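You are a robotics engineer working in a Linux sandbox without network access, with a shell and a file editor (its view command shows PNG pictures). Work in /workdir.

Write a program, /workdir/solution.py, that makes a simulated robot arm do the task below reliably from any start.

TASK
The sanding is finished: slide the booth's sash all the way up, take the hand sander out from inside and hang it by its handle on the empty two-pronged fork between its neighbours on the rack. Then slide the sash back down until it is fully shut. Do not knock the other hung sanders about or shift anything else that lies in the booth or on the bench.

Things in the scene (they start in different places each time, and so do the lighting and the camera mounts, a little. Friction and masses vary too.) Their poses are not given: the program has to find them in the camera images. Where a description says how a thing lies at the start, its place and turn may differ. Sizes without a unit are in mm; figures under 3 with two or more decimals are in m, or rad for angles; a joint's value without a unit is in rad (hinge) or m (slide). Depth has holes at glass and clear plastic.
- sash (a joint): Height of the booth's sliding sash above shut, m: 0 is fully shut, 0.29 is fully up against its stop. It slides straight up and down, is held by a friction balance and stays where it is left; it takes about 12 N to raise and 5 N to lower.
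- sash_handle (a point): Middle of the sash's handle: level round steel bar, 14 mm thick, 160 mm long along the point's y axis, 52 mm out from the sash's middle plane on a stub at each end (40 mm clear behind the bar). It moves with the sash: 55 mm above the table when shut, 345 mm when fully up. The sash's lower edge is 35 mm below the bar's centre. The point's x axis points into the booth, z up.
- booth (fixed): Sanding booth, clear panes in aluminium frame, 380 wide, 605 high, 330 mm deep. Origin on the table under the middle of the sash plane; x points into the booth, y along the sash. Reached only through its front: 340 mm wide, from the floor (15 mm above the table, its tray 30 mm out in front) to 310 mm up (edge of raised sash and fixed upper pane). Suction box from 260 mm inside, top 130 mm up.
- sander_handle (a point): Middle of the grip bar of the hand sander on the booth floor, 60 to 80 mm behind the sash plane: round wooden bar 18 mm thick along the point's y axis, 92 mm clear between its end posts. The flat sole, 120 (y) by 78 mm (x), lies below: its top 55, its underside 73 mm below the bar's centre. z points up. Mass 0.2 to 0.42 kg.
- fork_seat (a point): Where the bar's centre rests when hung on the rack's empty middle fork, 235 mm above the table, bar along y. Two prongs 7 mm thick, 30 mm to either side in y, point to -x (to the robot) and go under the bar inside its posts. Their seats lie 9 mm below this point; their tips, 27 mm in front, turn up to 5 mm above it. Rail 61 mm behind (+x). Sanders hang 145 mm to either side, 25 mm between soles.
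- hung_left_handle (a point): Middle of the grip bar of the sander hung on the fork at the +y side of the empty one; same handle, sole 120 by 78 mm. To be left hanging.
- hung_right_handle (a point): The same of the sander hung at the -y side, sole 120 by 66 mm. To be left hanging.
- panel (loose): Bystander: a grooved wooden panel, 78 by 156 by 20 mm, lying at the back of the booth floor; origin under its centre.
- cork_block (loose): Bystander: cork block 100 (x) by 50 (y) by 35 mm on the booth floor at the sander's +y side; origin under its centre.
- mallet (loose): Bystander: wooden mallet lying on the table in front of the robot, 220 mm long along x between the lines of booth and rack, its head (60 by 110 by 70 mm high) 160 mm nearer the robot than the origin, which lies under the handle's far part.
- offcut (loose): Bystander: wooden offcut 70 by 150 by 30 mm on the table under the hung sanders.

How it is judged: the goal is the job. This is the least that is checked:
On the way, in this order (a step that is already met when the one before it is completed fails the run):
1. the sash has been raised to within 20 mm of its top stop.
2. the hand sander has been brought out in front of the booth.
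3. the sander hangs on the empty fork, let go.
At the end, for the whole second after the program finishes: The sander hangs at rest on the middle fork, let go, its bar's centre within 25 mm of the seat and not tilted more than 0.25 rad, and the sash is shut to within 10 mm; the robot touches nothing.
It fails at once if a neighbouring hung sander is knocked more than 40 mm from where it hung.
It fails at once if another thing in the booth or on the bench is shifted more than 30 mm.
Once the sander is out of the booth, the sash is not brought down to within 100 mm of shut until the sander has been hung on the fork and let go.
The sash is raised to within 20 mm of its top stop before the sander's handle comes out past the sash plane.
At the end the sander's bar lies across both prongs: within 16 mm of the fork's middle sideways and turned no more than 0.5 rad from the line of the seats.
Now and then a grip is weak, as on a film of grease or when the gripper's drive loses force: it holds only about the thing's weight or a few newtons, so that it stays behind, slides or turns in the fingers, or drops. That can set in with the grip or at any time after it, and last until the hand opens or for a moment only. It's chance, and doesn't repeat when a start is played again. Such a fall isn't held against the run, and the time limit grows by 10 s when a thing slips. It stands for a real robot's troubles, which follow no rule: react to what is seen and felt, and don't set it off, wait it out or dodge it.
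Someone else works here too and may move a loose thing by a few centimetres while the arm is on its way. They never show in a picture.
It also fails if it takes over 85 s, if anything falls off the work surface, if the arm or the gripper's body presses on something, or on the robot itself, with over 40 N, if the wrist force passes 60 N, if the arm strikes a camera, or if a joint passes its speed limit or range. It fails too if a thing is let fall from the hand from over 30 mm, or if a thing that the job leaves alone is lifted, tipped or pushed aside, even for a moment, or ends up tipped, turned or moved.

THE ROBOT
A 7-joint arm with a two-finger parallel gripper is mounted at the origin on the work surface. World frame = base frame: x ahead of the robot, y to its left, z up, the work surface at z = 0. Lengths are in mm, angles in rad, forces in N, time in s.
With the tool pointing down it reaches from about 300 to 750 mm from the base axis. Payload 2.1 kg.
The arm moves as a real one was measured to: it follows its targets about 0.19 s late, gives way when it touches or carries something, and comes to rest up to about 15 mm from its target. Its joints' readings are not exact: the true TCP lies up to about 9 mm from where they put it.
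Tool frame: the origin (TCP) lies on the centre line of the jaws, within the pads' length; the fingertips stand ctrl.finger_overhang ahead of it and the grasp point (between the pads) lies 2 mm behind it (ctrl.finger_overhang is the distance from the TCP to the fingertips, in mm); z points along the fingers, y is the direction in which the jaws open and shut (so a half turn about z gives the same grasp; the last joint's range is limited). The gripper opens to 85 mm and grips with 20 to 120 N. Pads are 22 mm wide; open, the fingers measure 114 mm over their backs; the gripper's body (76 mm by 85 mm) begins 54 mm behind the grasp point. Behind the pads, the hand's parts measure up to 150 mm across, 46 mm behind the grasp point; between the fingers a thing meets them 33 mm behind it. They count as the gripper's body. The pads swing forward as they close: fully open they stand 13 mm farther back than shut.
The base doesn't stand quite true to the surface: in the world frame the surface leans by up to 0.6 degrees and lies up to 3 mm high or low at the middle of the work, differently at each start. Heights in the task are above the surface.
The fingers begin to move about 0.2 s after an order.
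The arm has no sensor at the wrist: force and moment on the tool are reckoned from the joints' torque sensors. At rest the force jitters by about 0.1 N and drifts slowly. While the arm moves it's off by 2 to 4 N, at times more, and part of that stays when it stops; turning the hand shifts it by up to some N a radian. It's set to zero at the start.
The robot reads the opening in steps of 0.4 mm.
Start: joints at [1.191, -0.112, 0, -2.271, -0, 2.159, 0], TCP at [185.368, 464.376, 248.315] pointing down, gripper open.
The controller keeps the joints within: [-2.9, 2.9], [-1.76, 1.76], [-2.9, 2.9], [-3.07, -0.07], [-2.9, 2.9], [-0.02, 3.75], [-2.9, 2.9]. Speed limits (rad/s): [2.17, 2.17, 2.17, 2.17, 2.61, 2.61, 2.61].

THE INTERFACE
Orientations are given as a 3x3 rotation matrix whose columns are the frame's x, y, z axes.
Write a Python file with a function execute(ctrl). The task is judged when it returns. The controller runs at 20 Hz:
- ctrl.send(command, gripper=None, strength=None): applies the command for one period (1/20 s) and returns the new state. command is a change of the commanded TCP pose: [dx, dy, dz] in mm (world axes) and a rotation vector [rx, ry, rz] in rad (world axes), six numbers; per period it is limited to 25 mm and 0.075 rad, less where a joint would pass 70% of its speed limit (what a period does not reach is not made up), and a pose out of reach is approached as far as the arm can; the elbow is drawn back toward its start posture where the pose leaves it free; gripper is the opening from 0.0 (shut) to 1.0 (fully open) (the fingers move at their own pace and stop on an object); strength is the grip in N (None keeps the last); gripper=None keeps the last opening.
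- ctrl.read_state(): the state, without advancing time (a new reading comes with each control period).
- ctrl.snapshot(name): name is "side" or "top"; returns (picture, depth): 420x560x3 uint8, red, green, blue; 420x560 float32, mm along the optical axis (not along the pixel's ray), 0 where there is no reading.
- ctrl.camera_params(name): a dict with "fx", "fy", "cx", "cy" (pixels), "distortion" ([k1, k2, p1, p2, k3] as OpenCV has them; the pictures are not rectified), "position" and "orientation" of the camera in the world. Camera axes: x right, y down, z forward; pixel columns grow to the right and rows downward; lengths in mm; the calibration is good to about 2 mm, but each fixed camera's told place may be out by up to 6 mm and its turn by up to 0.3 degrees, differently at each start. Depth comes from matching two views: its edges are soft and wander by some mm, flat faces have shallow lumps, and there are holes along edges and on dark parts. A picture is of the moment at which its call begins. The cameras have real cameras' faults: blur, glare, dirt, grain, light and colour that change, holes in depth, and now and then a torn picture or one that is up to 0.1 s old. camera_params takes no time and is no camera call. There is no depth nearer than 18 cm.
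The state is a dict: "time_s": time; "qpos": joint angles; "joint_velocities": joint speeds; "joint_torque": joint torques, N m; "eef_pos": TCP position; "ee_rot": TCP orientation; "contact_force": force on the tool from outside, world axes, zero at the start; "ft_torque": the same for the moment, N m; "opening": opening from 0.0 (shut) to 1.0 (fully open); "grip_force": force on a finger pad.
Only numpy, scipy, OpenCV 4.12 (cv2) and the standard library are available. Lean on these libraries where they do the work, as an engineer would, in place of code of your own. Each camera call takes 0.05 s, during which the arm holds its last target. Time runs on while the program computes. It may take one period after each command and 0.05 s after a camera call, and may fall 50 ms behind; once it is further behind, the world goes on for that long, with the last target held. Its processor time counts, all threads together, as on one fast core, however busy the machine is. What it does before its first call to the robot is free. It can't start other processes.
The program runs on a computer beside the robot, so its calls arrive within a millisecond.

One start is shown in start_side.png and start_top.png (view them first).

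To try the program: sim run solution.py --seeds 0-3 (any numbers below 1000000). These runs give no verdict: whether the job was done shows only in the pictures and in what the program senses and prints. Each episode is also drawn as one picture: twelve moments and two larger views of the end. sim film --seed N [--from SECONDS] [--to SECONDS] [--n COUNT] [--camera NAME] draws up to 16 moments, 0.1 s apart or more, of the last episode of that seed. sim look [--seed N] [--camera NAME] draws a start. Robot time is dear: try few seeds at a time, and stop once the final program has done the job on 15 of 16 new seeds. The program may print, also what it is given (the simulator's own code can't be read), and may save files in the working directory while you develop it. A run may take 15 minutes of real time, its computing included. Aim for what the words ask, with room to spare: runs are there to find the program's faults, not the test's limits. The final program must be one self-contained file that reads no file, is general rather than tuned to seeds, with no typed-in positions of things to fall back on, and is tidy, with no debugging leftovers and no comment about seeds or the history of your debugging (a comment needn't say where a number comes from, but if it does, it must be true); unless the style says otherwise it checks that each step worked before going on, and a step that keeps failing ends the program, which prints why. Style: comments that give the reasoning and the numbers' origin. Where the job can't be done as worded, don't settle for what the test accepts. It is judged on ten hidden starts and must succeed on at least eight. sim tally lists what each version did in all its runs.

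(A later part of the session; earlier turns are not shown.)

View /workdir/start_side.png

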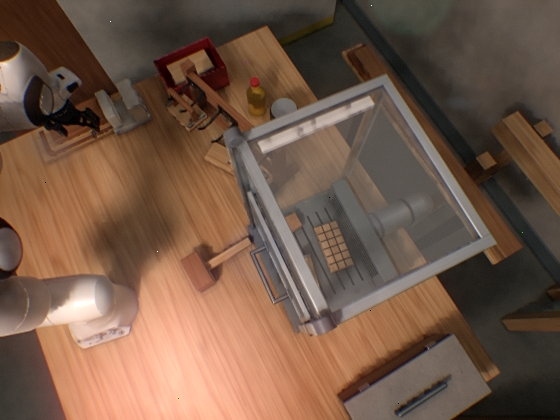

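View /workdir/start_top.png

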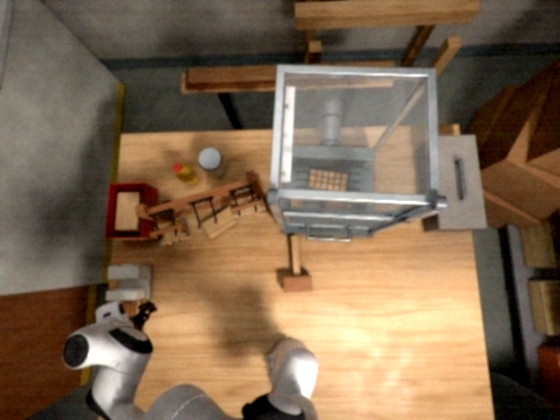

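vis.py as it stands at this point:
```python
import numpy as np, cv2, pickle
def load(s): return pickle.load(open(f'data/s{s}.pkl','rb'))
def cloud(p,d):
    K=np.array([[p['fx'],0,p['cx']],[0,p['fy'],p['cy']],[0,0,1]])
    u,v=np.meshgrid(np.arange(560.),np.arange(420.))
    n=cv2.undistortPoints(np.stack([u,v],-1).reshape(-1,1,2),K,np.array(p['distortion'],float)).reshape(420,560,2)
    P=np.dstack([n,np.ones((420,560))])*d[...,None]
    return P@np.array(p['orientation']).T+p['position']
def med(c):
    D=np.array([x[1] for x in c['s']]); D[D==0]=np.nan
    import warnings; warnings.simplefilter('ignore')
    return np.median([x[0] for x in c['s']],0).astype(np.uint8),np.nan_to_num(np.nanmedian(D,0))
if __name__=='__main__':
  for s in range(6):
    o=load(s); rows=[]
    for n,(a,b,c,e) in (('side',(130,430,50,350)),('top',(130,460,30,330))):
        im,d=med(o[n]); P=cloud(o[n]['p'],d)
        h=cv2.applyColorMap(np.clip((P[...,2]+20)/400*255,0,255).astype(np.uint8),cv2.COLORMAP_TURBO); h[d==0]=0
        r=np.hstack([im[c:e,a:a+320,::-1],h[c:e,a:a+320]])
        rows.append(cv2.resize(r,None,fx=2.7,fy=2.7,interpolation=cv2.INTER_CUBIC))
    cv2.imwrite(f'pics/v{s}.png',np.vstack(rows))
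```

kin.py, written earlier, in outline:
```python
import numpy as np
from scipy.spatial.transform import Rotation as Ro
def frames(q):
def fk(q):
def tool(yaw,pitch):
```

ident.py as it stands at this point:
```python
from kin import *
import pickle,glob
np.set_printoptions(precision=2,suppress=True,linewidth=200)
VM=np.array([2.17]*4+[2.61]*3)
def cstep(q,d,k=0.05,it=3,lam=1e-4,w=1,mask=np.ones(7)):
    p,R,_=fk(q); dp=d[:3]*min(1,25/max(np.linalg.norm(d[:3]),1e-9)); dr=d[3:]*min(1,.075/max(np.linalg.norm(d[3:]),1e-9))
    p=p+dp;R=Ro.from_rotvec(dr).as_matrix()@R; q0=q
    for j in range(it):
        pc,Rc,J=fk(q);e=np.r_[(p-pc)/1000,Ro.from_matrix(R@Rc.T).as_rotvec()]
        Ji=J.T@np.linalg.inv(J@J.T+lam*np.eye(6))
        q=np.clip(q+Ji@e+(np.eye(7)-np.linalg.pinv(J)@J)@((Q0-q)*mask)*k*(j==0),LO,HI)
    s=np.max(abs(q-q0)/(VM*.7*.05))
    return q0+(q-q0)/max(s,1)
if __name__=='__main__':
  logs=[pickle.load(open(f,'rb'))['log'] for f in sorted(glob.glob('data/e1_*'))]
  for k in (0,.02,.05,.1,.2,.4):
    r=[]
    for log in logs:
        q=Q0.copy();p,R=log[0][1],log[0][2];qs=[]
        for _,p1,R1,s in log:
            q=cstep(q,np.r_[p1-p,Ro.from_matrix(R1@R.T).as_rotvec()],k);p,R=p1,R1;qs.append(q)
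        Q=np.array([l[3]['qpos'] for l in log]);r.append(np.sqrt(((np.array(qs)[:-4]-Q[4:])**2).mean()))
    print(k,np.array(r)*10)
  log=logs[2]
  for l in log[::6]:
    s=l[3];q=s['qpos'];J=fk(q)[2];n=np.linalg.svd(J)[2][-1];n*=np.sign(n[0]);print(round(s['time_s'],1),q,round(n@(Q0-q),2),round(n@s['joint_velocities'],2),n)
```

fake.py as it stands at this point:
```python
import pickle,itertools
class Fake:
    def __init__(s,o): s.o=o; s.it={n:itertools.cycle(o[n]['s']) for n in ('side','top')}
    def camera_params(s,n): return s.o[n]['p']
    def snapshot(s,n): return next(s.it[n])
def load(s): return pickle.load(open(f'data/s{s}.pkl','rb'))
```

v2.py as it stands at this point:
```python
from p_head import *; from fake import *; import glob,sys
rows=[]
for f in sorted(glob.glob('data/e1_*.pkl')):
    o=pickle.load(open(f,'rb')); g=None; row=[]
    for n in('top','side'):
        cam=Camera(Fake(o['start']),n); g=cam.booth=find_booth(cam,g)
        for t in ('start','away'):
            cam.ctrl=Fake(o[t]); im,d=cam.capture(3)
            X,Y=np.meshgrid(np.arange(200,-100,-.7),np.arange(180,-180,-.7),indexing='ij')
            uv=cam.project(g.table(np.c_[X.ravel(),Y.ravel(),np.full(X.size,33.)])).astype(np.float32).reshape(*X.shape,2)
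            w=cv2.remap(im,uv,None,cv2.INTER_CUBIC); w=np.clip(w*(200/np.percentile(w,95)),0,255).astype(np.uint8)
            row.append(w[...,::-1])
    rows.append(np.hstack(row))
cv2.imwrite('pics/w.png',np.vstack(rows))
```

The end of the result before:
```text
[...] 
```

```bash
cd /workdir; cat > handv.py <<'E'
from vis import *
import glob
im=np.zeros((1300,2000,3),np.uint8)
for g in range(0,2000,50): cv2.line(im,(g,0),(g,1300),(50,50,50)); cv2.line(im,(0,g),(2000,g),(50,50,50))
for f in sorted(glob.glob('data/e1_*')):
    o=pickle.load(open(f,'rb'))
    for t in('start','pre','front','away'):
        s=o[t]['state']
        for n,col in (('side',(0,255,0)),('top',(0,100,255))):
            d=med(o[t][n])[1]; g=cv2.morphologyEx(d,cv2.MORPH_GRADIENT,np.ones((3,3)))
            P=cloud(o[t][n]['p'],d)[(d>0)&(g<22)]; L=(P-s['eef_pos'])@s['ee_rot']
            L=L[(np.hypot(L[:,0],L[:,1])<125)&(L[:,2]<25)&(L[:,2]>-370)]
            for x,y,z in L:
                im[int(1000+z*2.5),int(350+x*2.5)]=col; im[int(1000+z*2.5),int(1000+y*2.5)]=col
                if -215<z<-140: im[int(350-y*2.5),int(1650+x*2.5)]=col
                if z>-140: im[int(950-y*2.5),int(1650+x*2.5)]=col
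cv2.imwrite('pics/h.png',cv2.dilate(im,np.ones((2,2))))
E
python3 handv.py
```

View /workdir/pics/h.png

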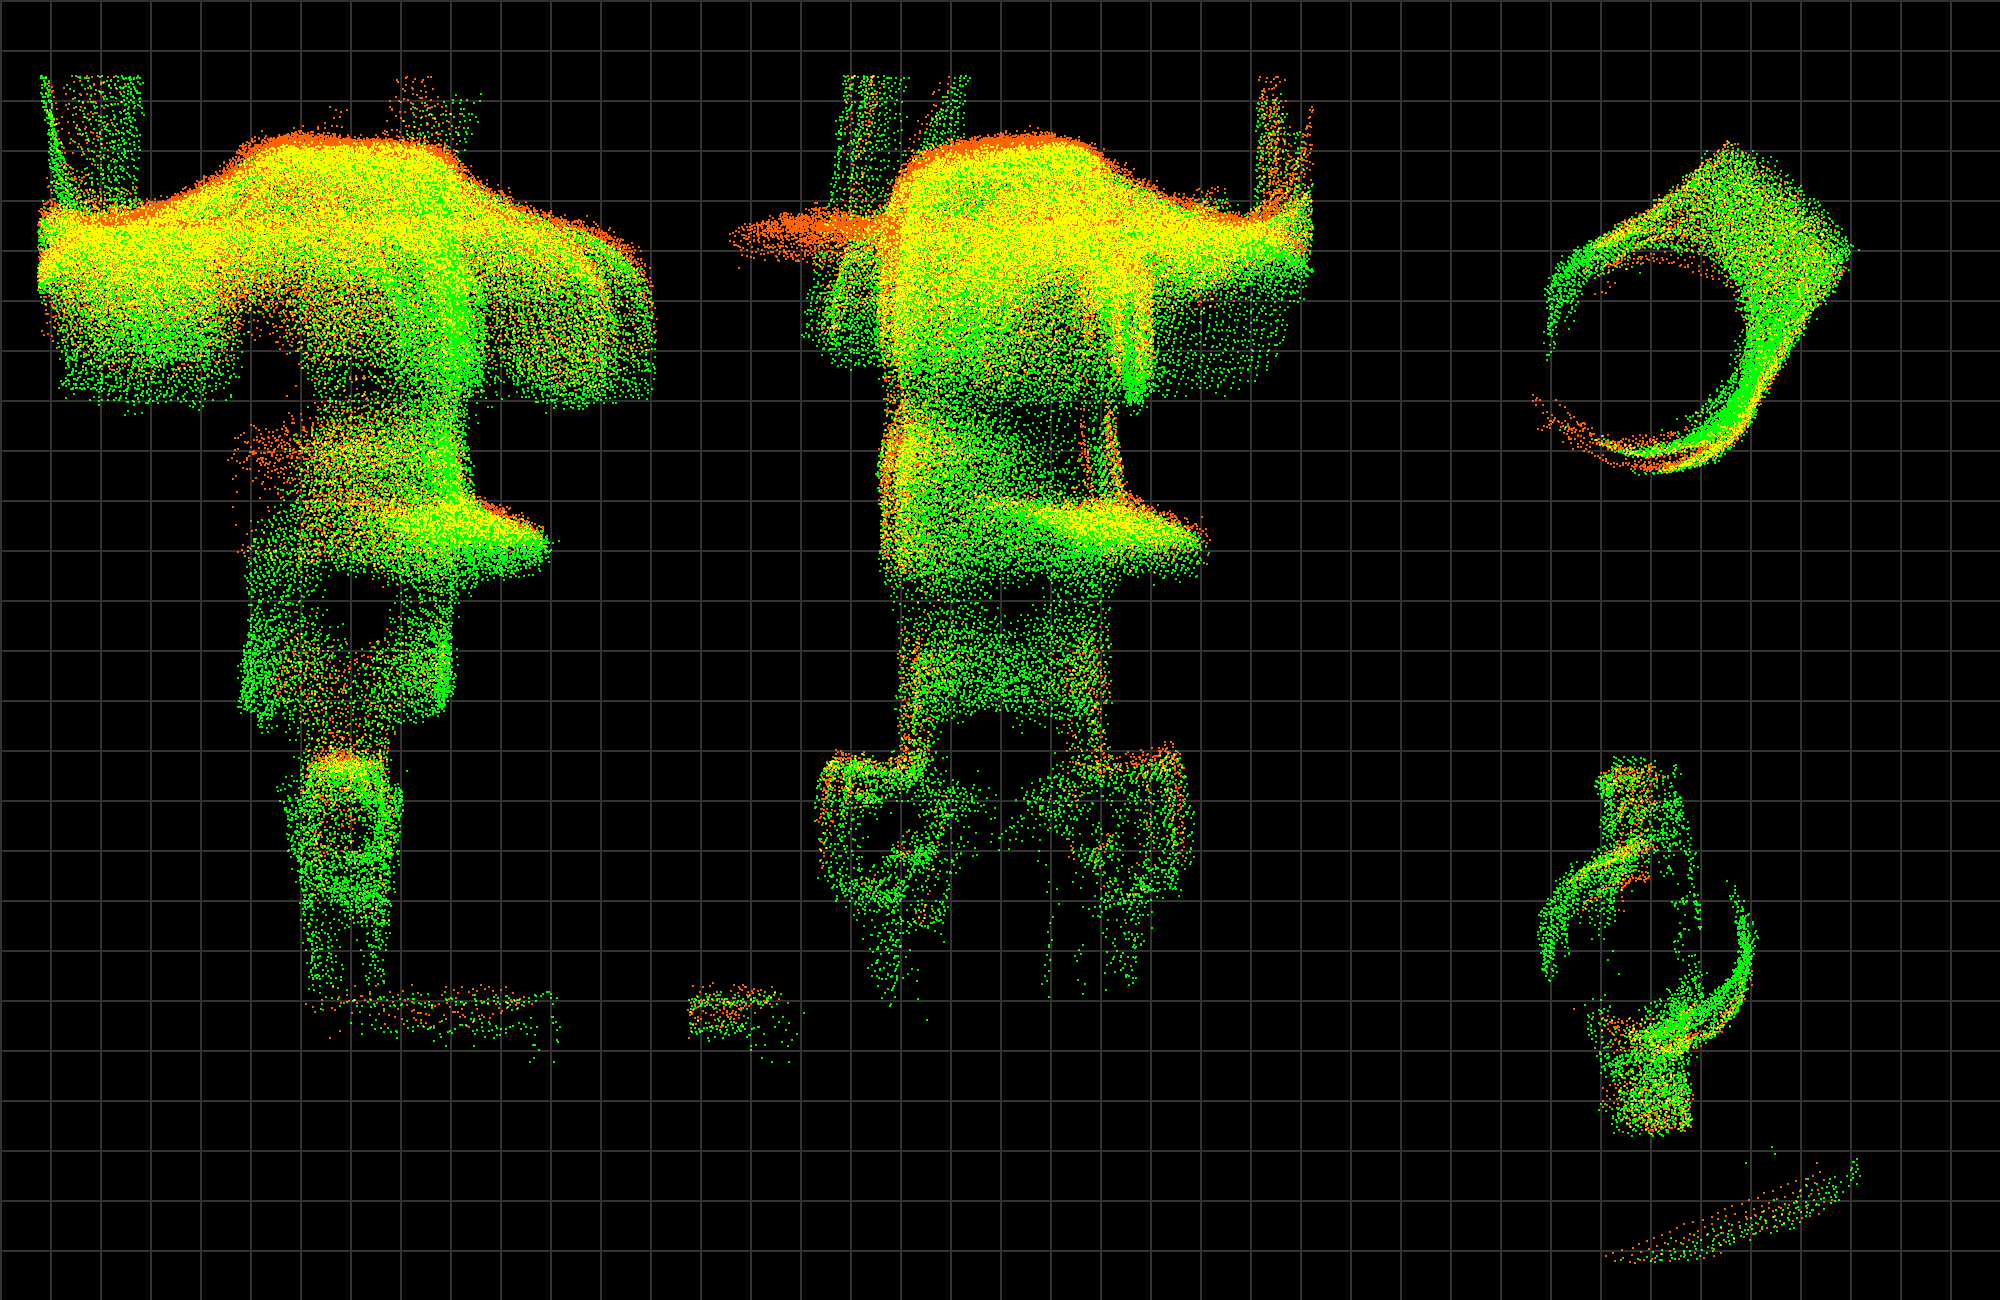

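```bash
cd /workdir; cat > handv2.py <<'E'
from vis import *; from kin import frames
import glob
im=np.zeros((1000,2000,3),np.uint8)
for g in range(0,2000,40): cv2.line(im,(g,0),(g,1300),(50,50,50)); cv2.line(im,(0,g),(2000,g),(50,50,50))
for f in sorted(glob.glob('data/e1_*')):
    o=pickle.load(open(f,'rb'))
    for t in('start','pre','front','away'):
        s=o[t]['state'];F=frames(s['qpos'])
        for n,col in (('side',(0,255,0)),('top',(0,100,255))):
            d=med(o[t][n])[1]; g=cv2.morphologyEx(d,cv2.MORPH_GRADIENT,np.ones((3,3)))
            P=cloud(o[t][n]['p'],d)[(d>0)&(g<22)]
            for T,ox in((F[4],320),(F[5],1320)):
              L=(P-T[:3,3])@T[:3,:3]; L=L[(abs(L[:,:2]).max(1)<150)&(L[:,2]<150)&(L[:,2]>-300)]
              for x,y,z in L: im[int(320-z*2),int(ox+y*2)]=col
              for x,y,z in L[L[:,2]>-150]: im[int(640+y*2),int(ox+440+x*1.5)]=col
cv2.imwrite('pics/h.png',cv2.dilate(im,np.ones((2,2))))
E
python3 handv2.py
```

View /workdir/pics/h.png

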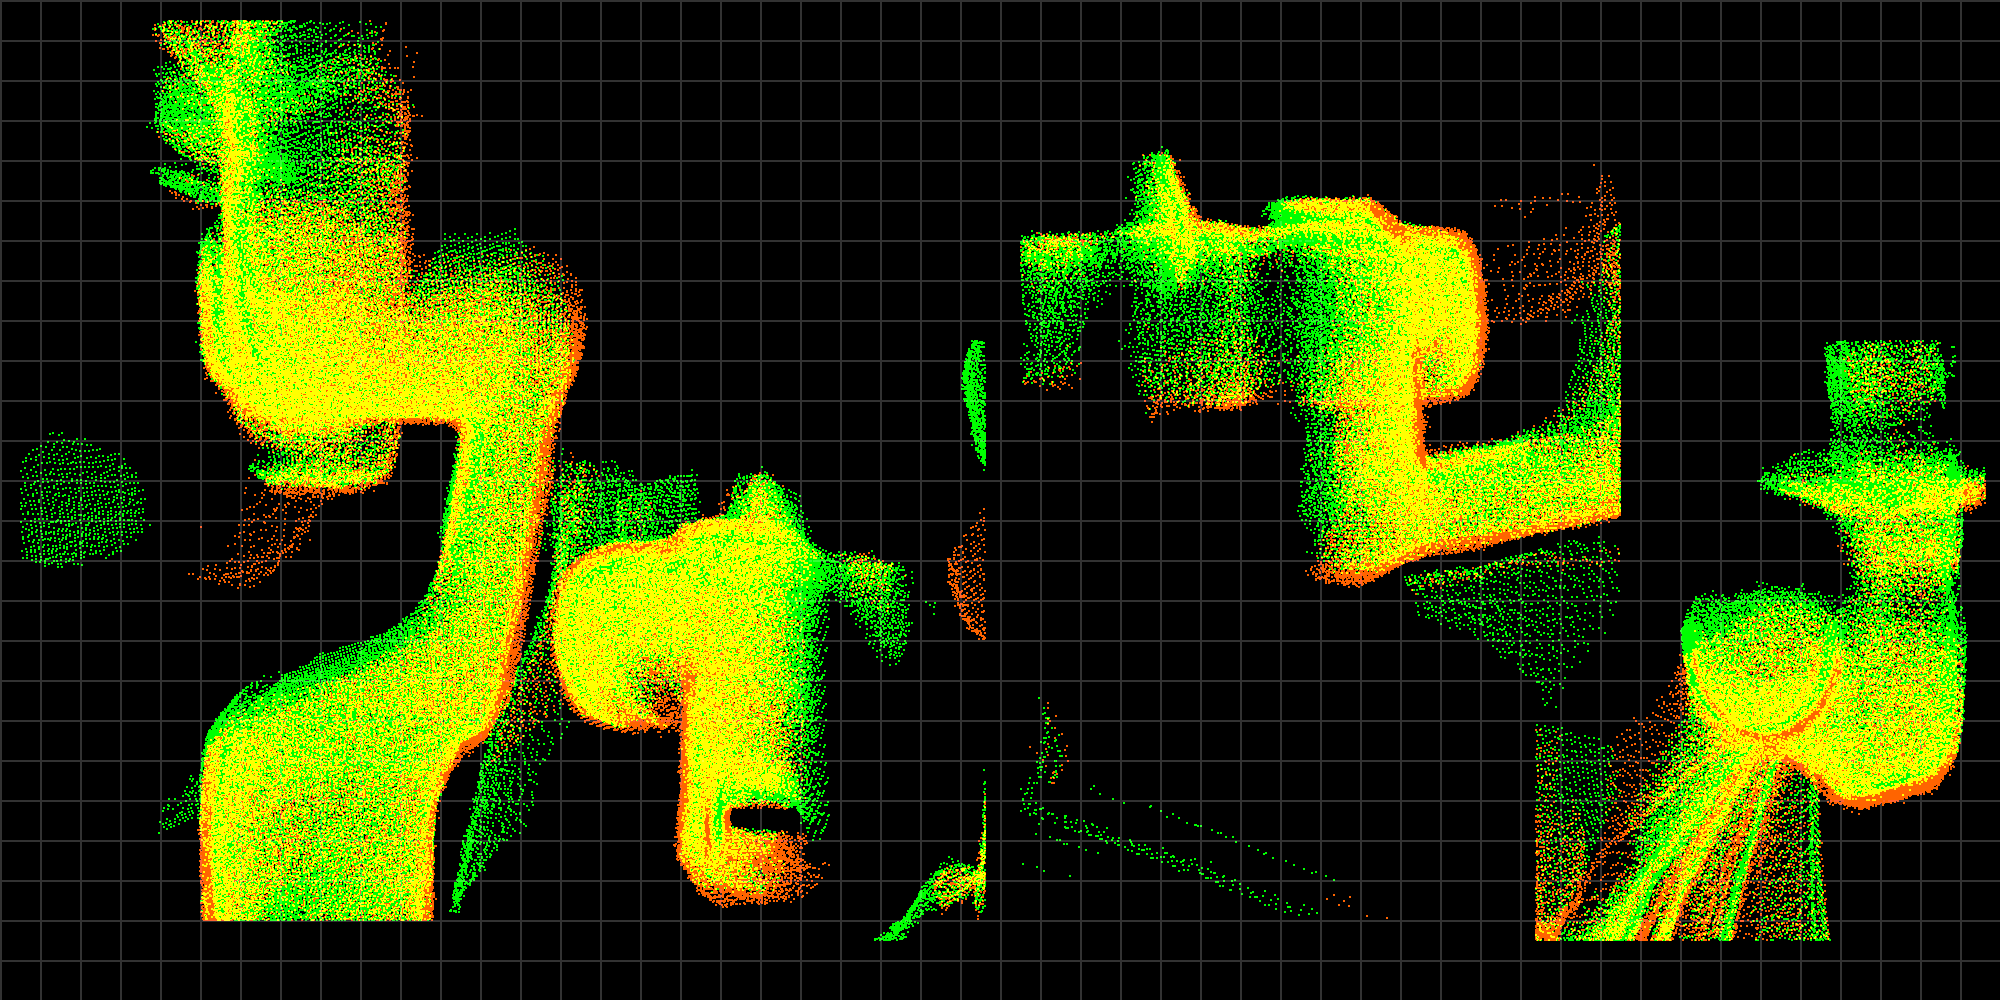

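```bash
cd /workdir; cat > reach.py <<'E'
from ident import *
from multiprocessing import Pool
import sys
MASK=np.array([0,1,1,1,1,1,0])
D=np.radians
def H(p,yaw,pitch,f=1):
    sw=np.arctan(np.sin(D(pitch))*np.tan(np.arctan2(p[1],p[0])-yaw))*f
    return np.array(p,float),tool(yaw,D(pitch))@Ro.from_euler('y',-sw).as_matrix()
L5=np.array([[0,-8,0,48],[0,40,0,48],[0,88,0,46],[0,88,-60,32],[0,82,-110,32],[0,70,-170,35],[0,0,-240,60]])
TL=np.array([[0,0,-s,46] for s in range(170,301,15)]+[[0,0,-s,43] for s in (110,140)]+[[40,64,-183,16],[64,40,-183,16],[0,55,-60,20],[0,-55,-60,20],[0,55,-85,20],[0,-55,-85,20]])
def clear(q,b,hz):
    F=frames(q);p,R,_=fk(q)
    C=np.vstack([L5[:,:3]@F[4][:3,:3].T+F[4][:3,3],TL[:,:3]@R.T+p]);r=np.r_[L5[:,3],TL[:,3]]
    base=(np.hypot(C[:,0],C[:,1])-r-75)[C[:,2]<420]
    L=Ro.from_euler('z',-b[2]).apply(C-[b[0],b[1],0])
    def box(lo,hi): return (np.linalg.norm(np.maximum(0,np.maximum(lo-L,L-hi)),axis=1)-r).min()
    return min(box(np.array([-52,-80,hz]),np.array([0,80,hz]))-7,box(np.array([-6,-190,hz-35]),np.array([20,190,605])),box(np.array([-20,170,0]),np.array([330,195,605])),box(np.array([-20,-195,0]),np.array([330,-170,605])),base.min(initial=99))
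def run(a):
    (bx,by,ba,rx,ry,ra,sy,sx,sa,h),P=a
    B=lambda p: Ro.from_euler('z',ba).apply(p)+[bx,by,0]; K=lambda p: Ro.from_euler('z',ra).apply(p)+[rx,ry,0]
    sg=np.sign(by); f=P['fp'] if sg>0 else P['fm']
    back=lambda w,d:(w[0]-d*w[1][:,2],w[1])
    lane=min(bx-115,rx-100,420)
    def pol(y,z,pt): return H([lane,y,z],0,pt)
    S=lambda z:H(B([-52,0,z]),ba,P['ps'],P['fs']); G=H(B([sx,sy,88]),ba+sa,P['pg'],f)
    spot=B([-100,sg*max(sg*sy,260-abs(by)),75]); G2=H(spot,ba,P['pk'],0); Kk=lambda p:H(K(p),ra,P['pk'],0)
    def carry(p,pt,yaw): return B(p),Ro.from_euler('z',yaw).as_matrix()@Ro.from_euler('y',D(pt)).as_matrix()@Ro.from_euler('z',-ba-sa).as_matrix()@G[1]
    W=[('t0',H([330,330,280.],.7,5),h)]
    if by<0: W+=[('t1',pol(0,280,12),h)]
    W+=[('pre',back(S(h),65),h),('bar',S(h),h),('up',S(345),None),('off',back(S(345),60),345),
     ('dn',H(B([-105,sy,270]),ba,22,f),345),('front',H(B([-35,sy,180]),ba+sa,31,f),345),('preg',back(G,50),345),('grasp',G,345),('lift',carry([sx-20,sy,103],0,ba+sa),345),
     ('out1',carry([-10,sy,120],8,ba),345),('out',carry([-75,sy,120],16,ba),345),('set',(spot,carry([0,0,0],16,ba)[1]),345),('look',back(G2,110),345),('g2',G2,345),('l2',(spot+[0,0,80],G2[1]),345),
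     ('mid',pol(0,P['cz'],P['pk']-P['ct']),345),('prek',Kk([-95,0,262]),345),('hang',Kk([0,0,235]),345),('offk',back(Kk([0,0,235]),80),345),
     ('mid2',pol(0,340,18),345),('pre2',back(S(345),65),345),('up2',S(345),345),('shut',S(55),None),('end',back(S(55),70),55)]
    q=Q0.copy();out=[]
    for nm,(p,R),hz in W:
        m=np.full(7,9.);n=0;c=99
        for n in range(90):
            pc,Rc,_=fk(q);d=np.r_[p-pc,Ro.from_matrix(R@Rc.T).as_rotvec()];s=max(np.linalg.norm(d[:3])/9,np.linalg.norm(d[3:])/.05)
            if s<.05:break
            q=cstep(q,d/max(s,1),.025,it=2,mask=MASK);m=np.minimum(m,np.minimum(q-LO,HI-q));c=min(c,clear(q,(bx,by,ba),hz or pc[2]))
        out.append((nm,m.min(),m.argmin()+1,np.linalg.norm(d[:3]),n,c,q))
    return out
def lay(i):
    r=np.random.default_rng(i);sg=r.choice([-1,1]);by=r.uniform(130,325)
    return (r.uniform(465,590),sg*by,r.uniform(-.08,.08),r.uniform(462,600),-sg*r.uniform(max(180,445-by),325),r.uniform(-.17,.12),r.uniform(-65,5),r.uniform(60,80),r.uniform(-.2,.2),r.uniform(55,125))
if __name__=='__main__':
  base=dict(ps=26,fs=1,pg=42,fp=1,fm=1,cz=190,pk=20,ct=5)
  for ch in eval(sys.argv[1]):
    P={**base,**ch}
    with Pool(4) as pl: R=pl.map(run,[(lay(i),P) for i in range(80)])
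    st={};cl={}
    for i,o in enumerate(R):
        g='+' if lay(i)[1]>0 else '-'
        for nm,m,j,e,n,c,q in o:
            if m<.01: st.setdefault(f'{nm} j{j}{g}',[]).append(int(e))
            if c<12: cl.setdefault(nm+g,[]).append(int(c))
    print(ch,sum(any(x[1]<.01 for x in o) for o in R),np.mean([sum(x[4] for x in o) for o in R])*.05,'\n  lim',{k:(len(v),max(v)) for k,v in st.items()},'\n  clr',{k:(len(v),min(v)) for k,v in cl.items()})
E
OMP_NUM_THREADS=1 python3 reach.py "[{},dict(fp=.7,fm=.5,fs=.7),dict(fp=.85,fm=0,fs=.85,pg=44),dict(fp=1.2,fm=.7,fs=1.2,pg=40)]"
```

```text
{} 26 31.47 
  lim {'grasp j6+': (13, 41), 'lift j6+': (13, 41), 'look j6+': (14, 25), 'g2 j6+': (3, 0), 'l2 j6+': (10, 23), 'mid j5+': (14, 37), 'prek j5+': (11, 224), 'hang j6+': (14, 261), 'offk j6+': (14, 314), 'mid2 j6+': (14, 262), 'pre2 j6+': (14, 261), 'up2 j6+': (14, 231), 'shut j6+': (13, 0), 'end j5+': (1, 0), 'prek j7-': (1, 0), 'hang j7-': (1, 0), 'mid2 j7-': (1, 0), 'prek j6+': (3, 219), 'shut j1+': (1, 12), 'preg j6+': (7, 36), 'out1 j6+': (2, 0), 'preg j6-': (7, 32), 'grasp j6-': (7, 28), 'lift j6-': (7, 28), 'look j6-': (2, 69), 'g2 j6-': (2, 0), 'l2 j6-': (2, 64), 'mid j6-': (2, 333), 'prek j2-': (2, 422), 'hang j2-': (2, 363), 'offk j2-': (2, 322), 'mid2 j2-': (2, 613), 'pre2 j2-': (2, 586), 'up2 j2-': (2, 587), 'shut j2-': (2, 804), 'end j1-': (1, 468), 'out1 j6-': (3, 0), 'set j6-': (3, 5), 'end j2-': (1, 750), 'bar j7-': (2, 0), 'preg j7-': (1, 0), 'grasp j7-': (1, 0), 'lift j7-': (1, 0)} 
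  clr {'bar+': (47, 1), 'up+': (47, 1), 'off+': (47, 5), 'dn+': (47, -4), 'front+': (47, -11), 'mid+': (11, -12), 'prek+': (2, 3), 'mid2+': (15, -43), 'pre2+': (14, -20), 'shut+': (47, -6), 'end+': (47, -1), 'bar-': (33, 1), 'up-': (33, -12), 'off-': (33, 4), 'dn-': (33, -5), 'front-': (33, -11), 'preg-': (7, 5), 'up2-': (31, 1), 'shut-': (31, 1), 'end-': (31, 4), 'up2+': (44, 1), 'preg+': (6, 10), 'grasp+': (1, 9), 'g2+': (3, 1), 'l2+': (3, 1), 'g2-': (1, -1), 'l2-': (1, 5), 'mid-': (2, -26), 'prek-': (2, -46), 'mid2-': (1, -9), 'pre2-': (1, -2)}
{'fp': 0.7, 'fm': 0.5, 'fs': 0.7} 48 36.8125 
  lim {'preg j6+': (6, 6), 'grasp j6+': (16, 20), 'lift j6+': (16, 15), 'look j6+': (7, 29), 'g2 j6+': (3, 0), 'l2 j6+': (6, 30), 'mid j5+': (7, 53), 'prek j5+': (7, 224), 'hang j6+': (7, 261), 'offk j6+': (7, 314), 'mid2 j6+': (7, 245), 'pre2 j6+': (7, 255), 'up2 j6+': (7, 219), 'shut j6+': (7, 0), 'bar j7+': (21, 0), 'preg j7+': (22, 0), 'grasp j7+': (20, 0), 'lift j7+': (20, 0), 'out1 j7+': (20, 0), 'out j7+': (20, 0), 'set j7+': (21, 0), 'g2 j7+': (31, 0), 'shut j7+': (32, 2), 'look j7+': (11, 0), 'end j7+': (19, 0), 'pre j7+': (8, 1), 'up j7+': (1, 0), 'l2 j7+': (1, 0), 'front j7+': (1, 0), 'grasp j6-': (1, 17), 'lift j6-': (1, 12), 'out1 j6+': (1, 0)} 
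  clr {'bar+': (39, 2), 'up+': (47, -3), 'off+': (47, 5), 'dn+': (47, -3), 'front+': (47, -11), 'mid+': (6, -12), 'prek+': (2, 3), 'mid2+': (7, -43), 'pre2+': (7, -14), 'shut+': (47, -4), 'end+': (31, 6), 'bar-': (33, 2), 'up-': (33, -1), 'off-': (33, 5), 'dn-': (33, -3), 'front-': (33, -11), 'preg-': (29, -33), 'grasp-': (31, -54), 'lift-': (30, -54), 'out1-': (30, -51), 'out-': (29, -12), 'set-': (20, -4), 'look-': (15, 0), 'g2-': (15, -8), 'l2-': (12, -1), 'up2-': (33, 2), 'shut-': (33, 0), 'end-': (33, 3), 'up2+': (44, -5), 'preg+': (12, 0), 'grasp+': (4, -1), 'lift+': (1, 6), 'prek-': (1, -1), 'mid2-': (1, -10)}
{'fp': 0.85, 'fm': 0, 'fs': 0.85, 'pg': 44} 40 39.206250000000004 
  lim {'preg j6+': (19, 41), 'grasp j6+': (21, 45), 'lift j6+': (21, 44), 'look j6+': (14, 25), 'l2 j6+': (11, 23), 'mid j5+': (14, 38), 'prek j5+': (12, 224), 'hang j6+': (14, 261), 'offk j6+': (14, 314), 'mid2 j6+': (14, 262), 'pre2 j6+': (14, 263), 'up2 j6+': (14, 236), 'shut j6+': (14, 0), 'preg j7+': (12, 0), 'grasp j7+': (11, 0), 'lift j7+': (11, 0), 'out1 j7+': (12, 0), 'out j7+': (14, 4), 'set j7+': (15, 0), 'look j7+': (15, 0), 'g2 j7+': (22, 0), 'bar j7+': (14, 1), 'shut j7+': (18, 3), 'pre j7+': (6, 1), 'end j7+': (16, 0), 'up j7+': (4, 0), 'dn j7+': (3, 0), 'front j7+': (9, 0), 'preg j1+': (4, 187), 'grasp j1+': (4, 204), 'lift j1+': (4, 202), 'out1 j3+': (2, 168), 'out1 j1+': (2, 114), 'out j1+': (1, 0), 'preg j2+': (1, 2), 'grasp j2+': (1, 6), 'lift j2+': (1, 5), 'prek j6+': (2, 220), 'out1 j6+': (6, 0), 'set j3+': (1, 151), 'l2 j7+': (1, 0), 'mid j7+': (1, 0), 'out j4+': (1, 0), 'set j4+': (1, 0), 'grasp j6-': (1, 9), 'lift j6-': (1, 5), 'out j3+': (1, 0), 'g2 j6+': (1, 0)} 
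  clr {'bar+': (41, 1), 'up+': (47, -2), 'off+': (47, 5), 'dn+': (47, -3), 'front+': (47, -11), 'mid+': (10, -12), 'prek+': (2, 3), 'mid2+': (14, -43), 'pre2+': (14, -14), 'shut+': (47, -10), 'end+': (32, 5), 'bar-': (33, 1), 'up-': (33, -5), 'off-': (33, 5), 'dn-': (33, -2), 'front-': (33, -11), 'preg-': (29, -20), 'grasp-': (31, -52), 'lift-': (31, -51), 'out1-': (30, -36), 'up2-': (33, 1), 'shut-': (33, -2), 'end-': (33, 4), 'preg+': (11, -43), 'up2+': (39, -11), 'g2-': (13, -8), 'l2-': (11, -1), 'out-': (21, 7), 'grasp+': (7, -49), 'lift+': (5, -43), 'out1+': (5, -43), 'out+': (2, -14), 'prek-': (1, -1), 'mid2-': (1, -10), 'g2+': (1, 2), 'l2+': (1, 3)}
{'fp': 1.2, 'fm': 0.7, 'fs': 1.2, 'pg': 40} 46 35.56 
  lim {'look j6+': (17, 139), 'g2 j6+': (5, 30), 'l2 j6+': (17, 129), 'mid j5+': (6, 24), 'prek j5+': (4, 224), 'hang j6+': (21, 261), 'offk j6+': (21, 314), 'mid2 j6+': (21, 267), 'pre2 j6+': (21, 248), 'up2 j6+': (21, 210), 'shut j6+': (18, 0), 'bar j7-': (10, 0), 'shut j7-': (12, 0), 'end j7-': (11, 0), 'set j1+': (7, 177), 'look j1+': (6, 140), 'g2 j1+': (13, 52), 'mid j6+': (15, 137), 'prek j6+': (17, 273), 'grasp j1+': (10, 143), 'lift j6+': (11, 41), 'out1 j1+': (6, 0), 'out j1+': (6, 0), 'bar j1+': (11, 10), 'shut j1+': (3, 249), 'end j1+': (2, 133), 'preg j1+': (3, 76), 'lift j1+': (2, 124), 'preg j6+': (5, 36), 'grasp j6+': (8, 39), 'l2 j1+': (3, 129), 'out j7+': (3, 0), 'up j1+': (1, 0), 'out1 j5+': (1, 0), 'grasp j6-': (1, 0), 'lift j6-': (1, 0), 'out j7-': (1, 1), 'look j6-': (1, 70), 'g2 j6-': (1, 0), 'l2 j6-': (1, 61), 'mid j6-': (1, 330), 'prek j2-': (1, 392), 'hang j2-': (1, 352), 'offk j2-': (1, 314), 'mid2 j2-': (1, 613), 'pre2 j2-': (1, 579), 'up2 j2-': (1, 580), 'shut j2-': (1, 802), 'end j2-': (1, 747), 'out1 j6+': (1, 0), 'g2 j7+': (2, 0), 'preg j7+': (1, 0), 'grasp j7+': (1, 0), 'lift j7+': (1, 0), 'out1 j7+': (1, 0), 'set j7+': (1, 0)} 
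  clr {'bar+': (47, -9), 'up+': (47, -6), 'off+': (47, 4), 'dn+': (47, -4), 'front+': (47, -11), 'preg+': (28, -30), 'grasp+': (22, -46), 'mid+': (14, -12), 'prek+': (10, -20), 'mid2+': (19, -43), 'pre2+': (18, -20), 'up2+': (47, -18), 'shut+': (47, -46), 'end+': (47, -20), 'pre-': (1, 11), 'bar-': (33, 0), 'up-': (33, -6), 'off-': (33, 4), 'dn-': (33, -3), 'front-': (33, -11), 'preg-': (27, -41), 'grasp-': (31, -54), 'lift-': (28, -54), 'out1-': (27, -48), 'out-': (26, -25), 'set-': (21, -17), 'look-': (20, -13), 'g2-': (12, -3), 'l2-': (10, 2), 'up2-': (32, 0), 'shut-': (32, -2), 'end-': (32, 3), 'lift+': (17, -43), 'out1+': (16, -43), 'g2+': (12, -31), 'l2+': (12, -27), 'out+': (4, -14), 'set+': (2, -21), 'look+': (3, -20), 'mid-': (1, -26), 'prek-': (1, -46)}
```

```bash
cd /workdir; cat > p_see.py <<'E'

FLOOR_Z, BAR_ABOVE_BASE, BAR_ABOVE_SOLE = 15.0, 73.0, 55.0
SOLE_HALF = np.array([39.0, 60.0])
CELL = 4.0
GRID_X, GRID_Y = np.arange(-20, 170, CELL), np.arange(-156, 97, CELL)
TRY_X, TRY_Y, TRY_YAW = np.arange(0, 121, 10.0), np.arange(-104, 57, CELL), np.linspace(-0.2, 0.2, 5)


def wood_template(eye, x, yaw):
    """The sander's wooden parts at (x, mid of TRY_Y), as seen from eye on the plane of the sole's top."""
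    plane_z, fine = FLOOR_Z + 18, 2
    pose = Frame(x, TRY_Y.mean(), yaw)
    corner = np.array([GRID_Y[0] - np.ptp(TRY_Y) / 2, GRID_X[0]]) - CELL / 2
    size = len(GRID_Y) + len(TRY_Y) - 1, len(GRID_X)
    image = np.zeros((size[1] * fine, size[0] * fine), np.float32)
    parts = [((-39, 39), (-52, 52), (0, 0), 1.0), ((-9, 9), (-58, 58), (50, 60), 1.2),
             ((-9, 9), (46, 58), (0, 55), 1.0), ((-9, 9), (-58, -46), (0, 55), 1.0)]
    for xs, ys, zs, warmth in parts:
        box = pose.table([[a, b, plane_z + c] for a in xs for b in ys for c in zs])
        flat = eye + (box - eye) * ((plane_z - eye[2]) / (box[:, 2:] - eye[2]))
        cells = (flat[:, [1, 0]] - corner) * fine / CELL - 0.5
        cv2.fillConvexPoly(image, cv2.convexHull(np.round(cells * 16).astype(np.int32)), warmth, shift=4)
    return cv2.GaussianBlur(cv2.resize(image, size, interpolation=cv2.INTER_AREA), (0, 0), 1.0)


def wood_evidence(cam, image, depth):
    gx, gy = np.meshgrid(GRID_X, GRID_Y, indexing="ij")
    floor = cam.booth.table(np.c_[gx.ravel(), gy.ravel(), np.full(gx.size, FLOOR_Z + 18)])
    pixels = cam.project(floor).astype(np.float32).reshape(*gx.shape, 2)
    height = cam.position[2] + cam.rays[:, 2].reshape(depth.shape) * depth
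    hidden = cv2.dilate(((depth > 0) & (height > 130)).astype(np.uint8), np.ones((3, 3), np.uint8))
    clear = (cv2.remap(hidden.astype(np.float32), pixels, None, cv2.INTER_LINEAR, borderValue=1) < 0.05).astype(np.float32)
    if clear.sum() < 50:
        return 0.0
    colour = cv2.remap(cv2.GaussianBlur(image.astype(np.float32), (0, 0), 0.6), pixels, None, cv2.INTER_LINEAR) + 10
    colour /= np.median(colour[clear > 0], axis=0)
    warmth = colour[..., 0] - colour[..., 2]
    count = clear.sum(axis=1) + 1e-3
    warmth = (warmth - ((warmth * clear).sum(axis=1) / count)[:, None]) * clear
    spread = (warmth ** 2).sum(axis=1) + count * 0.012 ** 2

    if cam.templates is None:
        eye = cam.booth.local(cam.position)
        cam.templates = np.array([wood_template(eye, x, yaw) for x in TRY_X for yaw in TRY_YAW]).transpose(1, 0, 2)

    def along_rows(templates, values):
        padded = np.pad(values, ((0, 0), (len(TRY_Y) - 1,) * 2))
        return templates @ np.lib.stride_tricks.sliding_window_view(padded, len(TRY_Y), axis=1)

    t = cam.templates
    variance = along_rows(t * t, clear) - along_rows(t, clear) ** 2 / count[:, None, None]
    explained = np.maximum(along_rows(t, warmth), 0) ** 2 / (variance + 0.5) / spread[:, None, None]
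    score = -(np.log(1 - np.minimum(explained, 0.97)) * (count / len(GRID_Y))[:, None, None]).sum(axis=0)
    cam.dbg=(warmth,clear)
    return score.reshape(len(TRY_X), len(TRY_YAW), len(TRY_Y))


def sander_surface():
    """Sample points of the sander about its bar's centre: on the surface (with normals), and just outside its outline."""
    ys = np.linspace(-54, 54, 9)
    on = [(x, y, -55, 0, 0, 1) for x in (-34, -27, -20, 20, 27, 34) for y in ys]
    on += [(x, y, -73, 0, 0, -1) for x in (-33, -11, 11, 33) for y in ys]
    on += [(39 * s, y, -64, s, 0, 0) for s in (-1, 1) for y in ys]
    on += [(9 * np.sin(a), y, 9 * np.cos(a), np.sin(a), 0, np.cos(a)) for a in np.arange(0, 6.2, np.pi / 4) for y in ys * 0.95]
    off = [(45 * s, y, -55) for s in (-1, 1) for y in ys]
    off += [(x, 66 * s, -55) for s in (-1, 1) for x in (-34, -27, -20, 20, 27, 34)]
    off += [(16 * s, y, 2) for s in (-1, 1) for y in ys[1::2]] + [(0, 66 * s, 5) for s in (-1, 1)]
    on = np.array(on, np.float32)
    return on[:, :3], on[:, 3:], np.array(off, np.float32)


ON_SANDER, SANDER_NORMALS, OFF_SANDER = sander_surface()


def depth_score(cam, depth, places, turns):
    points = np.vstack([ON_SANDER, OFF_SANDER])
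    rot = (cam.rot.T @ turns).astype(np.float32)
    centre = ((places - cam.position) @ cam.rot).astype(np.float32)
    x, y, z = (rot @ points.T + centre[:, :, None]).transpose(1, 0, 2)
    u = (x / z * np.float32(cam.matrix[0, 0]) + np.float32(cam.matrix[0, 2]))
    v = (y / z * np.float32(cam.matrix[1, 1]) + np.float32(cam.matrix[1, 2]))
    seen = cv2.remap(depth, u, v, cv2.INTER_NEAREST)
    beyond = np.where(seen > 0, seen - z, -99)
    match = np.exp(-0.5 * (beyond / 5) ** 2)
    empty = np.clip((beyond - 6) / 10, 0, 1)
    view = -centre / np.linalg.norm(centre, axis=1, keepdims=True)
    facing = np.clip(((view[:, None] @ rot)[:, 0] @ SANDER_NORMALS.T - 0.4) / 0.4, 0, 1)
    n = len(ON_SANDER)
    return (facing * (match - empty)[:, :n]).sum(axis=1) + 0.6 * (empty - match)[:, n:].sum(axis=1)


def fit_sander(views, place, turn, spread, rounds=7, count=250):
    rng = np.random.default_rng(0)
    mean, root = np.zeros(6), np.diag(spread)
    for _ in range(rounds):
        trial = mean + rng.standard_normal((count, 6)) @ root.T
        trial[0] = mean
        turns = turn @ Rotation.from_rotvec(trial[:, 3:]).as_matrix()
        score = sum(depth_score(cam, depth, place + shift + trial[:, :3], turns) for cam, depth, shift in views)
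        best = trial[np.argsort(-score + 0.5 * ((trial / spread) ** 2).sum(axis=1))[:count // 10]]
        step = best - mean
        mean = best.mean(axis=0)
        root = np.linalg.cholesky(0.7 * np.cov(best.T) + 0.3 * step.T @ step / len(best) + np.diag(np.square(spread)) * 1e-3)
    return place + mean[:3], turn @ Rotation.from_rotvec(mean[3:]).as_matrix(), score.max()
E
cat > t2.py <<'E'
from fake import *; import time,glob
exec(open('p_head.py').read()+open('p_see.py').read())
np.set_printoptions(precision=2,suppress=True,linewidth=200)
tiles=[]
for s in range(18):
    c=Fake(load(s)); g=None; tot=0; txt=''; row=[]; cams=[]
    for n in ('top','side'):
        cam=Camera(c,n); g=cam.booth=find_booth(cam,g); cam.rack=find_rack(cam); cam.templates=None; im,d=cam.capture(3); t=time.time()
        sc=wood_evidence(cam,im,d); tot=tot+sc; sc=sc[6:9]; i=np.unravel_index(sc.argmax(),sc.shape)
        txt+=f' | {n} {TRY_X[6+i[0]]} {TRY_Y[i[2]]} {TRY_YAW[i[1]]:.1f} sc {sc.max():.1f} t{time.time()-t:.2f}'
        cams.append((cam,im,d))
    sc=tot[6:9]; i=np.unravel_index(sc.argmax(),sc.shape); x,y,a=TRY_X[6+i[0]],TRY_Y[i[2]],TRY_YAW[i[1]]
    pr=sc.max((0,1)); print(s,x,y,round(a,1),'margin',round(pr.max()-pr[abs(TRY_Y-y)>20].max(),1),txt)
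    for cam,im,d in cams:
        X,Y=np.meshgrid(np.arange(170,-20,-1.1),np.arange(180,-180,-1.1),indexing='ij')
        uv=cam.project(cam.booth.table(np.c_[X.ravel(),Y.ravel(),np.full(X.size,33.)])).astype(np.float32).reshape(*X.shape,2)
        w=cv2.remap(im,uv,None,cv2.INTER_CUBIC).astype(float); w=w/np.median(w,(0,1))*110; m=w.mean(2,keepdims=True); w=np.clip(m+(w-m)*3,0,255).astype(np.uint8)[...,::-1].copy()
        for p in Frame(x,y,a).table([[-39,-60,0],[39,-60,0],[39,60,0],[-39,60,0]]): cv2.circle(w,(int((180-p[1])/1.1),int((170-p[0])/1.1)),2,(0,255,0),-1)
        row.append(w)
        if cam.rack:
            dd=cv2.remap(d,*cv2.initUndistortRectifyMap(cam.matrix,cam.distortion,None,cam.matrix,(560,420),cv2.CV_32FC1),cv2.INTER_NEAREST); t=time.time()
            p,R,q=fit_sander([(cam,dd,0)],cam.rack.table([6,145+7,230]),cam.rack.rot,[8,8,8,.1,.2,.1])
            if s<9: print('      hung',cam.name,cam.rack.local(p),Rotation.from_matrix(cam.rack.rot.T@R).as_rotvec(),round(float(q)),round(time.time()-t,3))
    t=np.hstack(row); cv2.putText(t,str(s),(5,20),0,.8,(0,0,255),2); tiles.append(cv2.copyMakeBorder(t,0,4,0,6,0))
cv2.imwrite('pics/w.png',np.vstack([np.hstack(tiles[i:i+3]) for i in range(0,18,3)]))
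E
OMP_NUM_THREADS=1 python3 t2.py
```

View /workdir/pics/w.png

```text
0 80.0 -56.0 -0.2 margin 6.0  | top 60.0 -76.0 0.0 sc 15.5 t0.02 | side 80.0 -52.0 -0.2 sc 12.2 t0.01
      hung top [  0.89 148.72 232.8 ] [-0.06 -0.02 -0.01] 71 0.008
      hung side [  1.9  147.32 234.03] [-0.02  0.02 -0.01] 72 0.008
1 80.0 -20.0 0.2 margin 18.5  | top 70.0 -16.0 0.1 sc 16.3 t0.02 | side 80.0 -20.0 0.2 sc 19.7 t0.01
      hung top [  0.87 145.21 233.41] [-0.01 -0.02  0.01] 74 0.008
      hung side [ -0.34 145.42 234.09] [-0.01 -0.    0.  ] 66 0.009
2 80.0 -48.0 0.2 margin 10.8  | top 60.0 -64.0 -0.1 sc 4.8 t0.01 | side 80.0 -48.0 0.2 sc 23.3 t0.01
      hung top [  1.89 146.63 232.82] [-0.   -0.   -0.04] 70 0.008
      hung side [ -0.64 144.37 233.44] [0.   0.01 0.02] 78 0.009
3 70.0 -20.0 0.1 margin 19.2  | top 70.0 -16.0 0.1 sc 18.3 t0.01 | side 70.0 -24.0 0.1 sc 18.2 t0.01
      hung top [  0.2  139.75 233.52] [-0.   -0.   -0.01] 69 0.008
      hung side [ -0.17 141.25 233.42] [0.   0.02 0.02] 63 0.008
4 80.0 -24.0 0.1 margin 17.1  | top 80.0 -24.0 0.2 sc 8.6 t0.01 | side 80.0 -24.0 0.1 sc 25.3 t0.01
      hung top [  1.94 142.82 232.08] [-0.01  0.03  0.01] 67 0.008
      hung side [  0.26 143.03 234.38] [-0.02  0.01  0.01] 75 0.008
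5 70.0 -40.0 0.2 margin 7.8  | top 70.0 -40.0 0.2 sc 12.9 t0.01 | side 80.0 -48.0 0.2 sc 3.5 t0.01
      hung top [  0.94 144.31 232.7 ] [ 0.01  0.01 -0.01] 66 0.008
      hung side [ -1.53 139.58 234.23] [-0.    0.01  0.03] 69 0.009
6 70.0 4.0 0.2 margin 3.2  | top 70.0 8.0 0.2 sc 8.5 t0.01 | side 80.0 -20.0 -0.2 sc 3.6 t0.01
      hung top [  1.11 146.53 233.86] [-0.03  0.01 -0.  ] 70 0.008
      hung side [ -0.8  143.3  233.49] [-0.02  0.    0.02] 78 0.008
7 70.0 -40.0 0.0 margin 29.6  | top 70.0 -40.0 0.0 sc 21.5 t0.01 | side 70.0 -40.0 0.0 sc 24.8 t0.01
      hung top [  2.45 139.95 233.24] [0.02 0.02 0.04] 67 0.008
      hung side [  0.77 141.41 233.95] [-0.01  0.02  0.03] 63 0.009
8 70.0 -36.0 -0.1 margin 8.7  | top 80.0 -40.0 0.2 sc 6.2 t0.02 | side 70.0 -36.0 -0.2 sc 13.4 t0.02
      hung top [  2.51 143.96 233.48] [-0.01 -0.    0.  ] 67 0.009
      hung side [  1.41 141.6  233.94] [0.01 0.03 0.02] 75 0.008
9 70.0 -56.0 0.1 margin 25.5  | top 70.0 -56.0 0.1 sc 17.3 t0.01 | side 70.0 -56.0 0.2 sc 25.7 t0.01
10 80.0 -28.0 0.2 margin 17.5  | top 80.0 -20.0 0.2 sc 3.8 t0.02 | side 80.0 -28.0 0.2 sc 30.8 t0.01
11 70.0 -28.0 -0.2 margin 5.9  | top 70.0 -20.0 -0.1 sc 10.6 t0.01 | side 80.0 -28.0 -0.2 sc 6.9 t0.01
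12 60.0 -20.0 -0.1 margin 20.0  | top 60.0 -20.0 -0.1 sc 18.2 t0.01 | side 60.0 -16.0 -0.1 sc 15.2 t0.01
13 60.0 4.0 0.1 margin 13.8  | top 60.0 4.0 0.2 sc 17.2 t0.02 | side 60.0 0.0 -0.1 sc 6.7 t0.01
14 80.0 -56.0 0.2 margin 20.7  | top 80.0 -56.0 0.1 sc 17.6 t0.02 | side 80.0 -56.0 0.2 sc 21.5 t0.02
15 80.0 4.0 0.2 margin 17.6  | top 80.0 4.0 0.2 sc 24.5 t0.02 | side 80.0 -8.0 0.2 sc 3.3 t0.02
16 70.0 -8.0 0.1 margin 10.6  | top 70.0 -8.0 0.1 sc 19.3 t0.02 | side 80.0 56.0 -0.2 sc 1.5 t0.01
17 70.0 -20.0 0.2 margin 4.3  | top 70.0 -20.0 0.2 sc 11.5 t0.02 | side 80.0 -28.0 0.2 sc 6.5 t0.02
```

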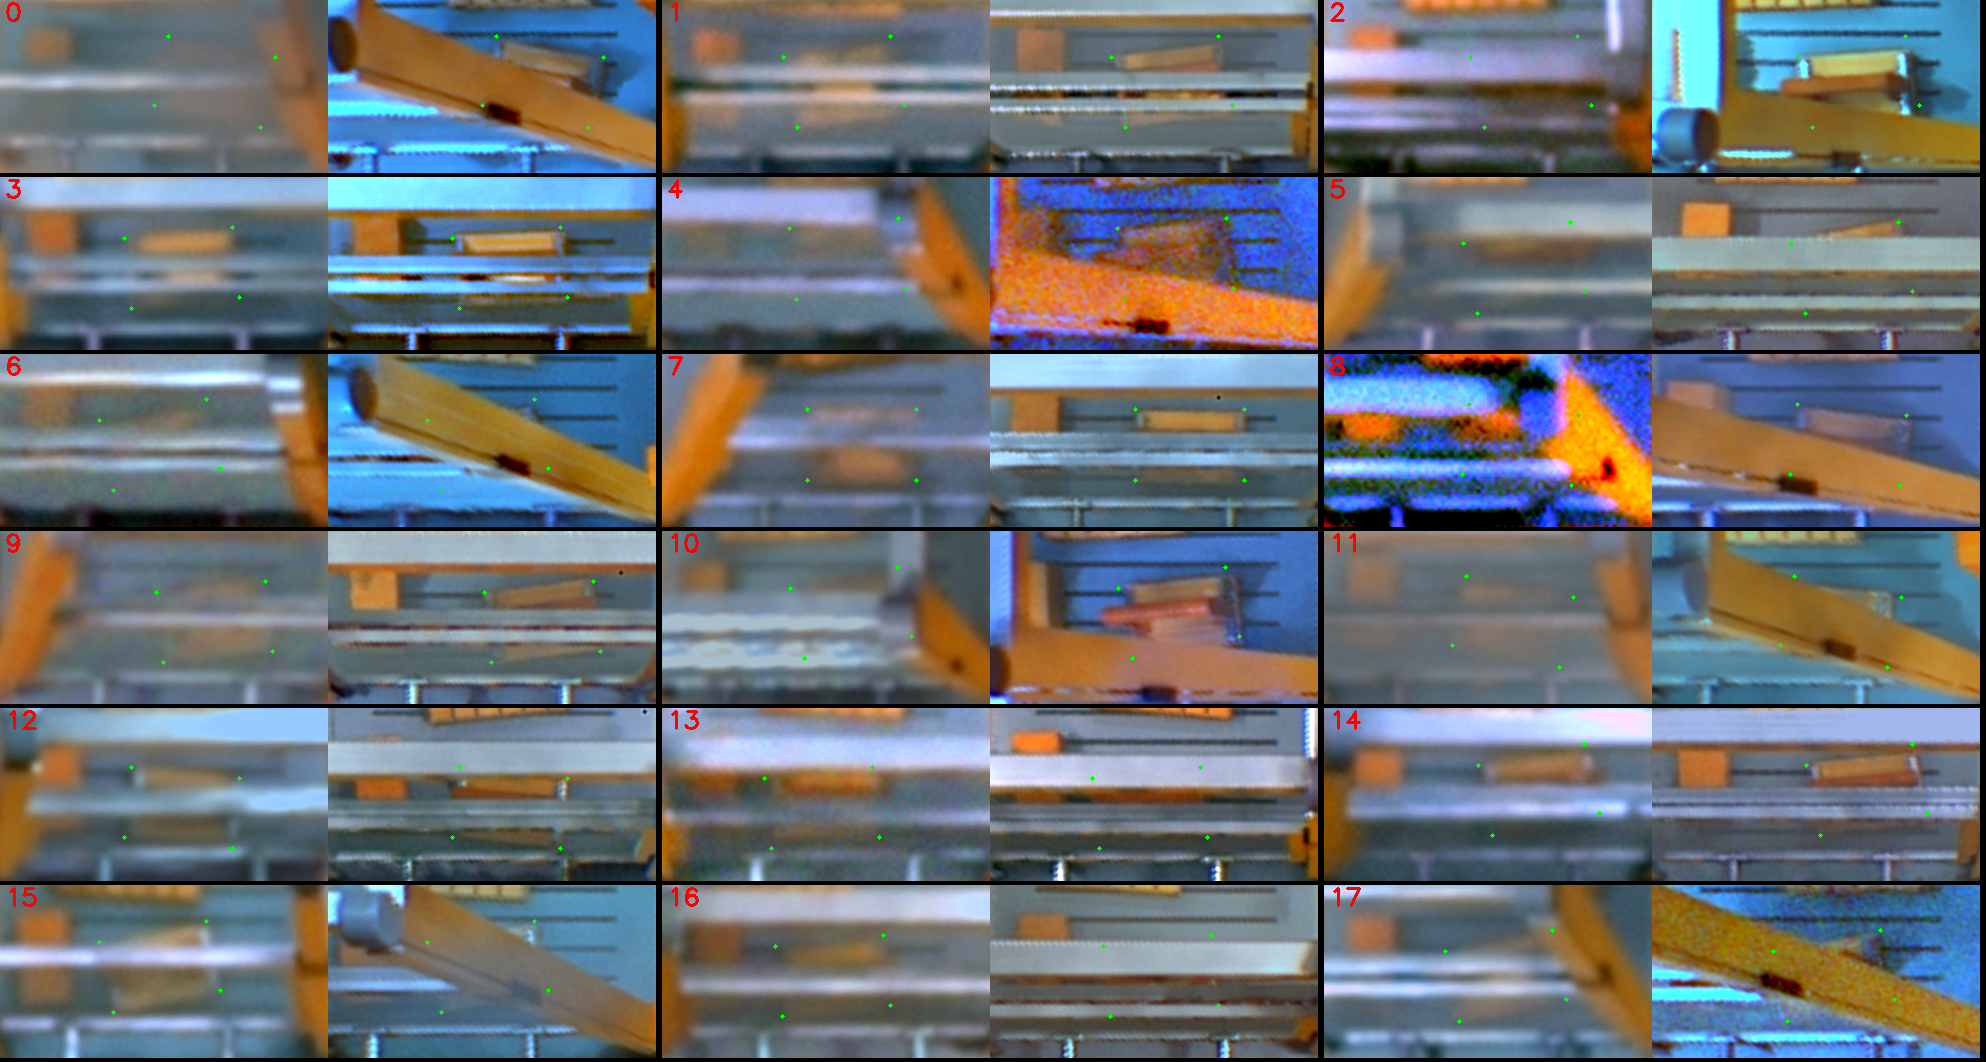

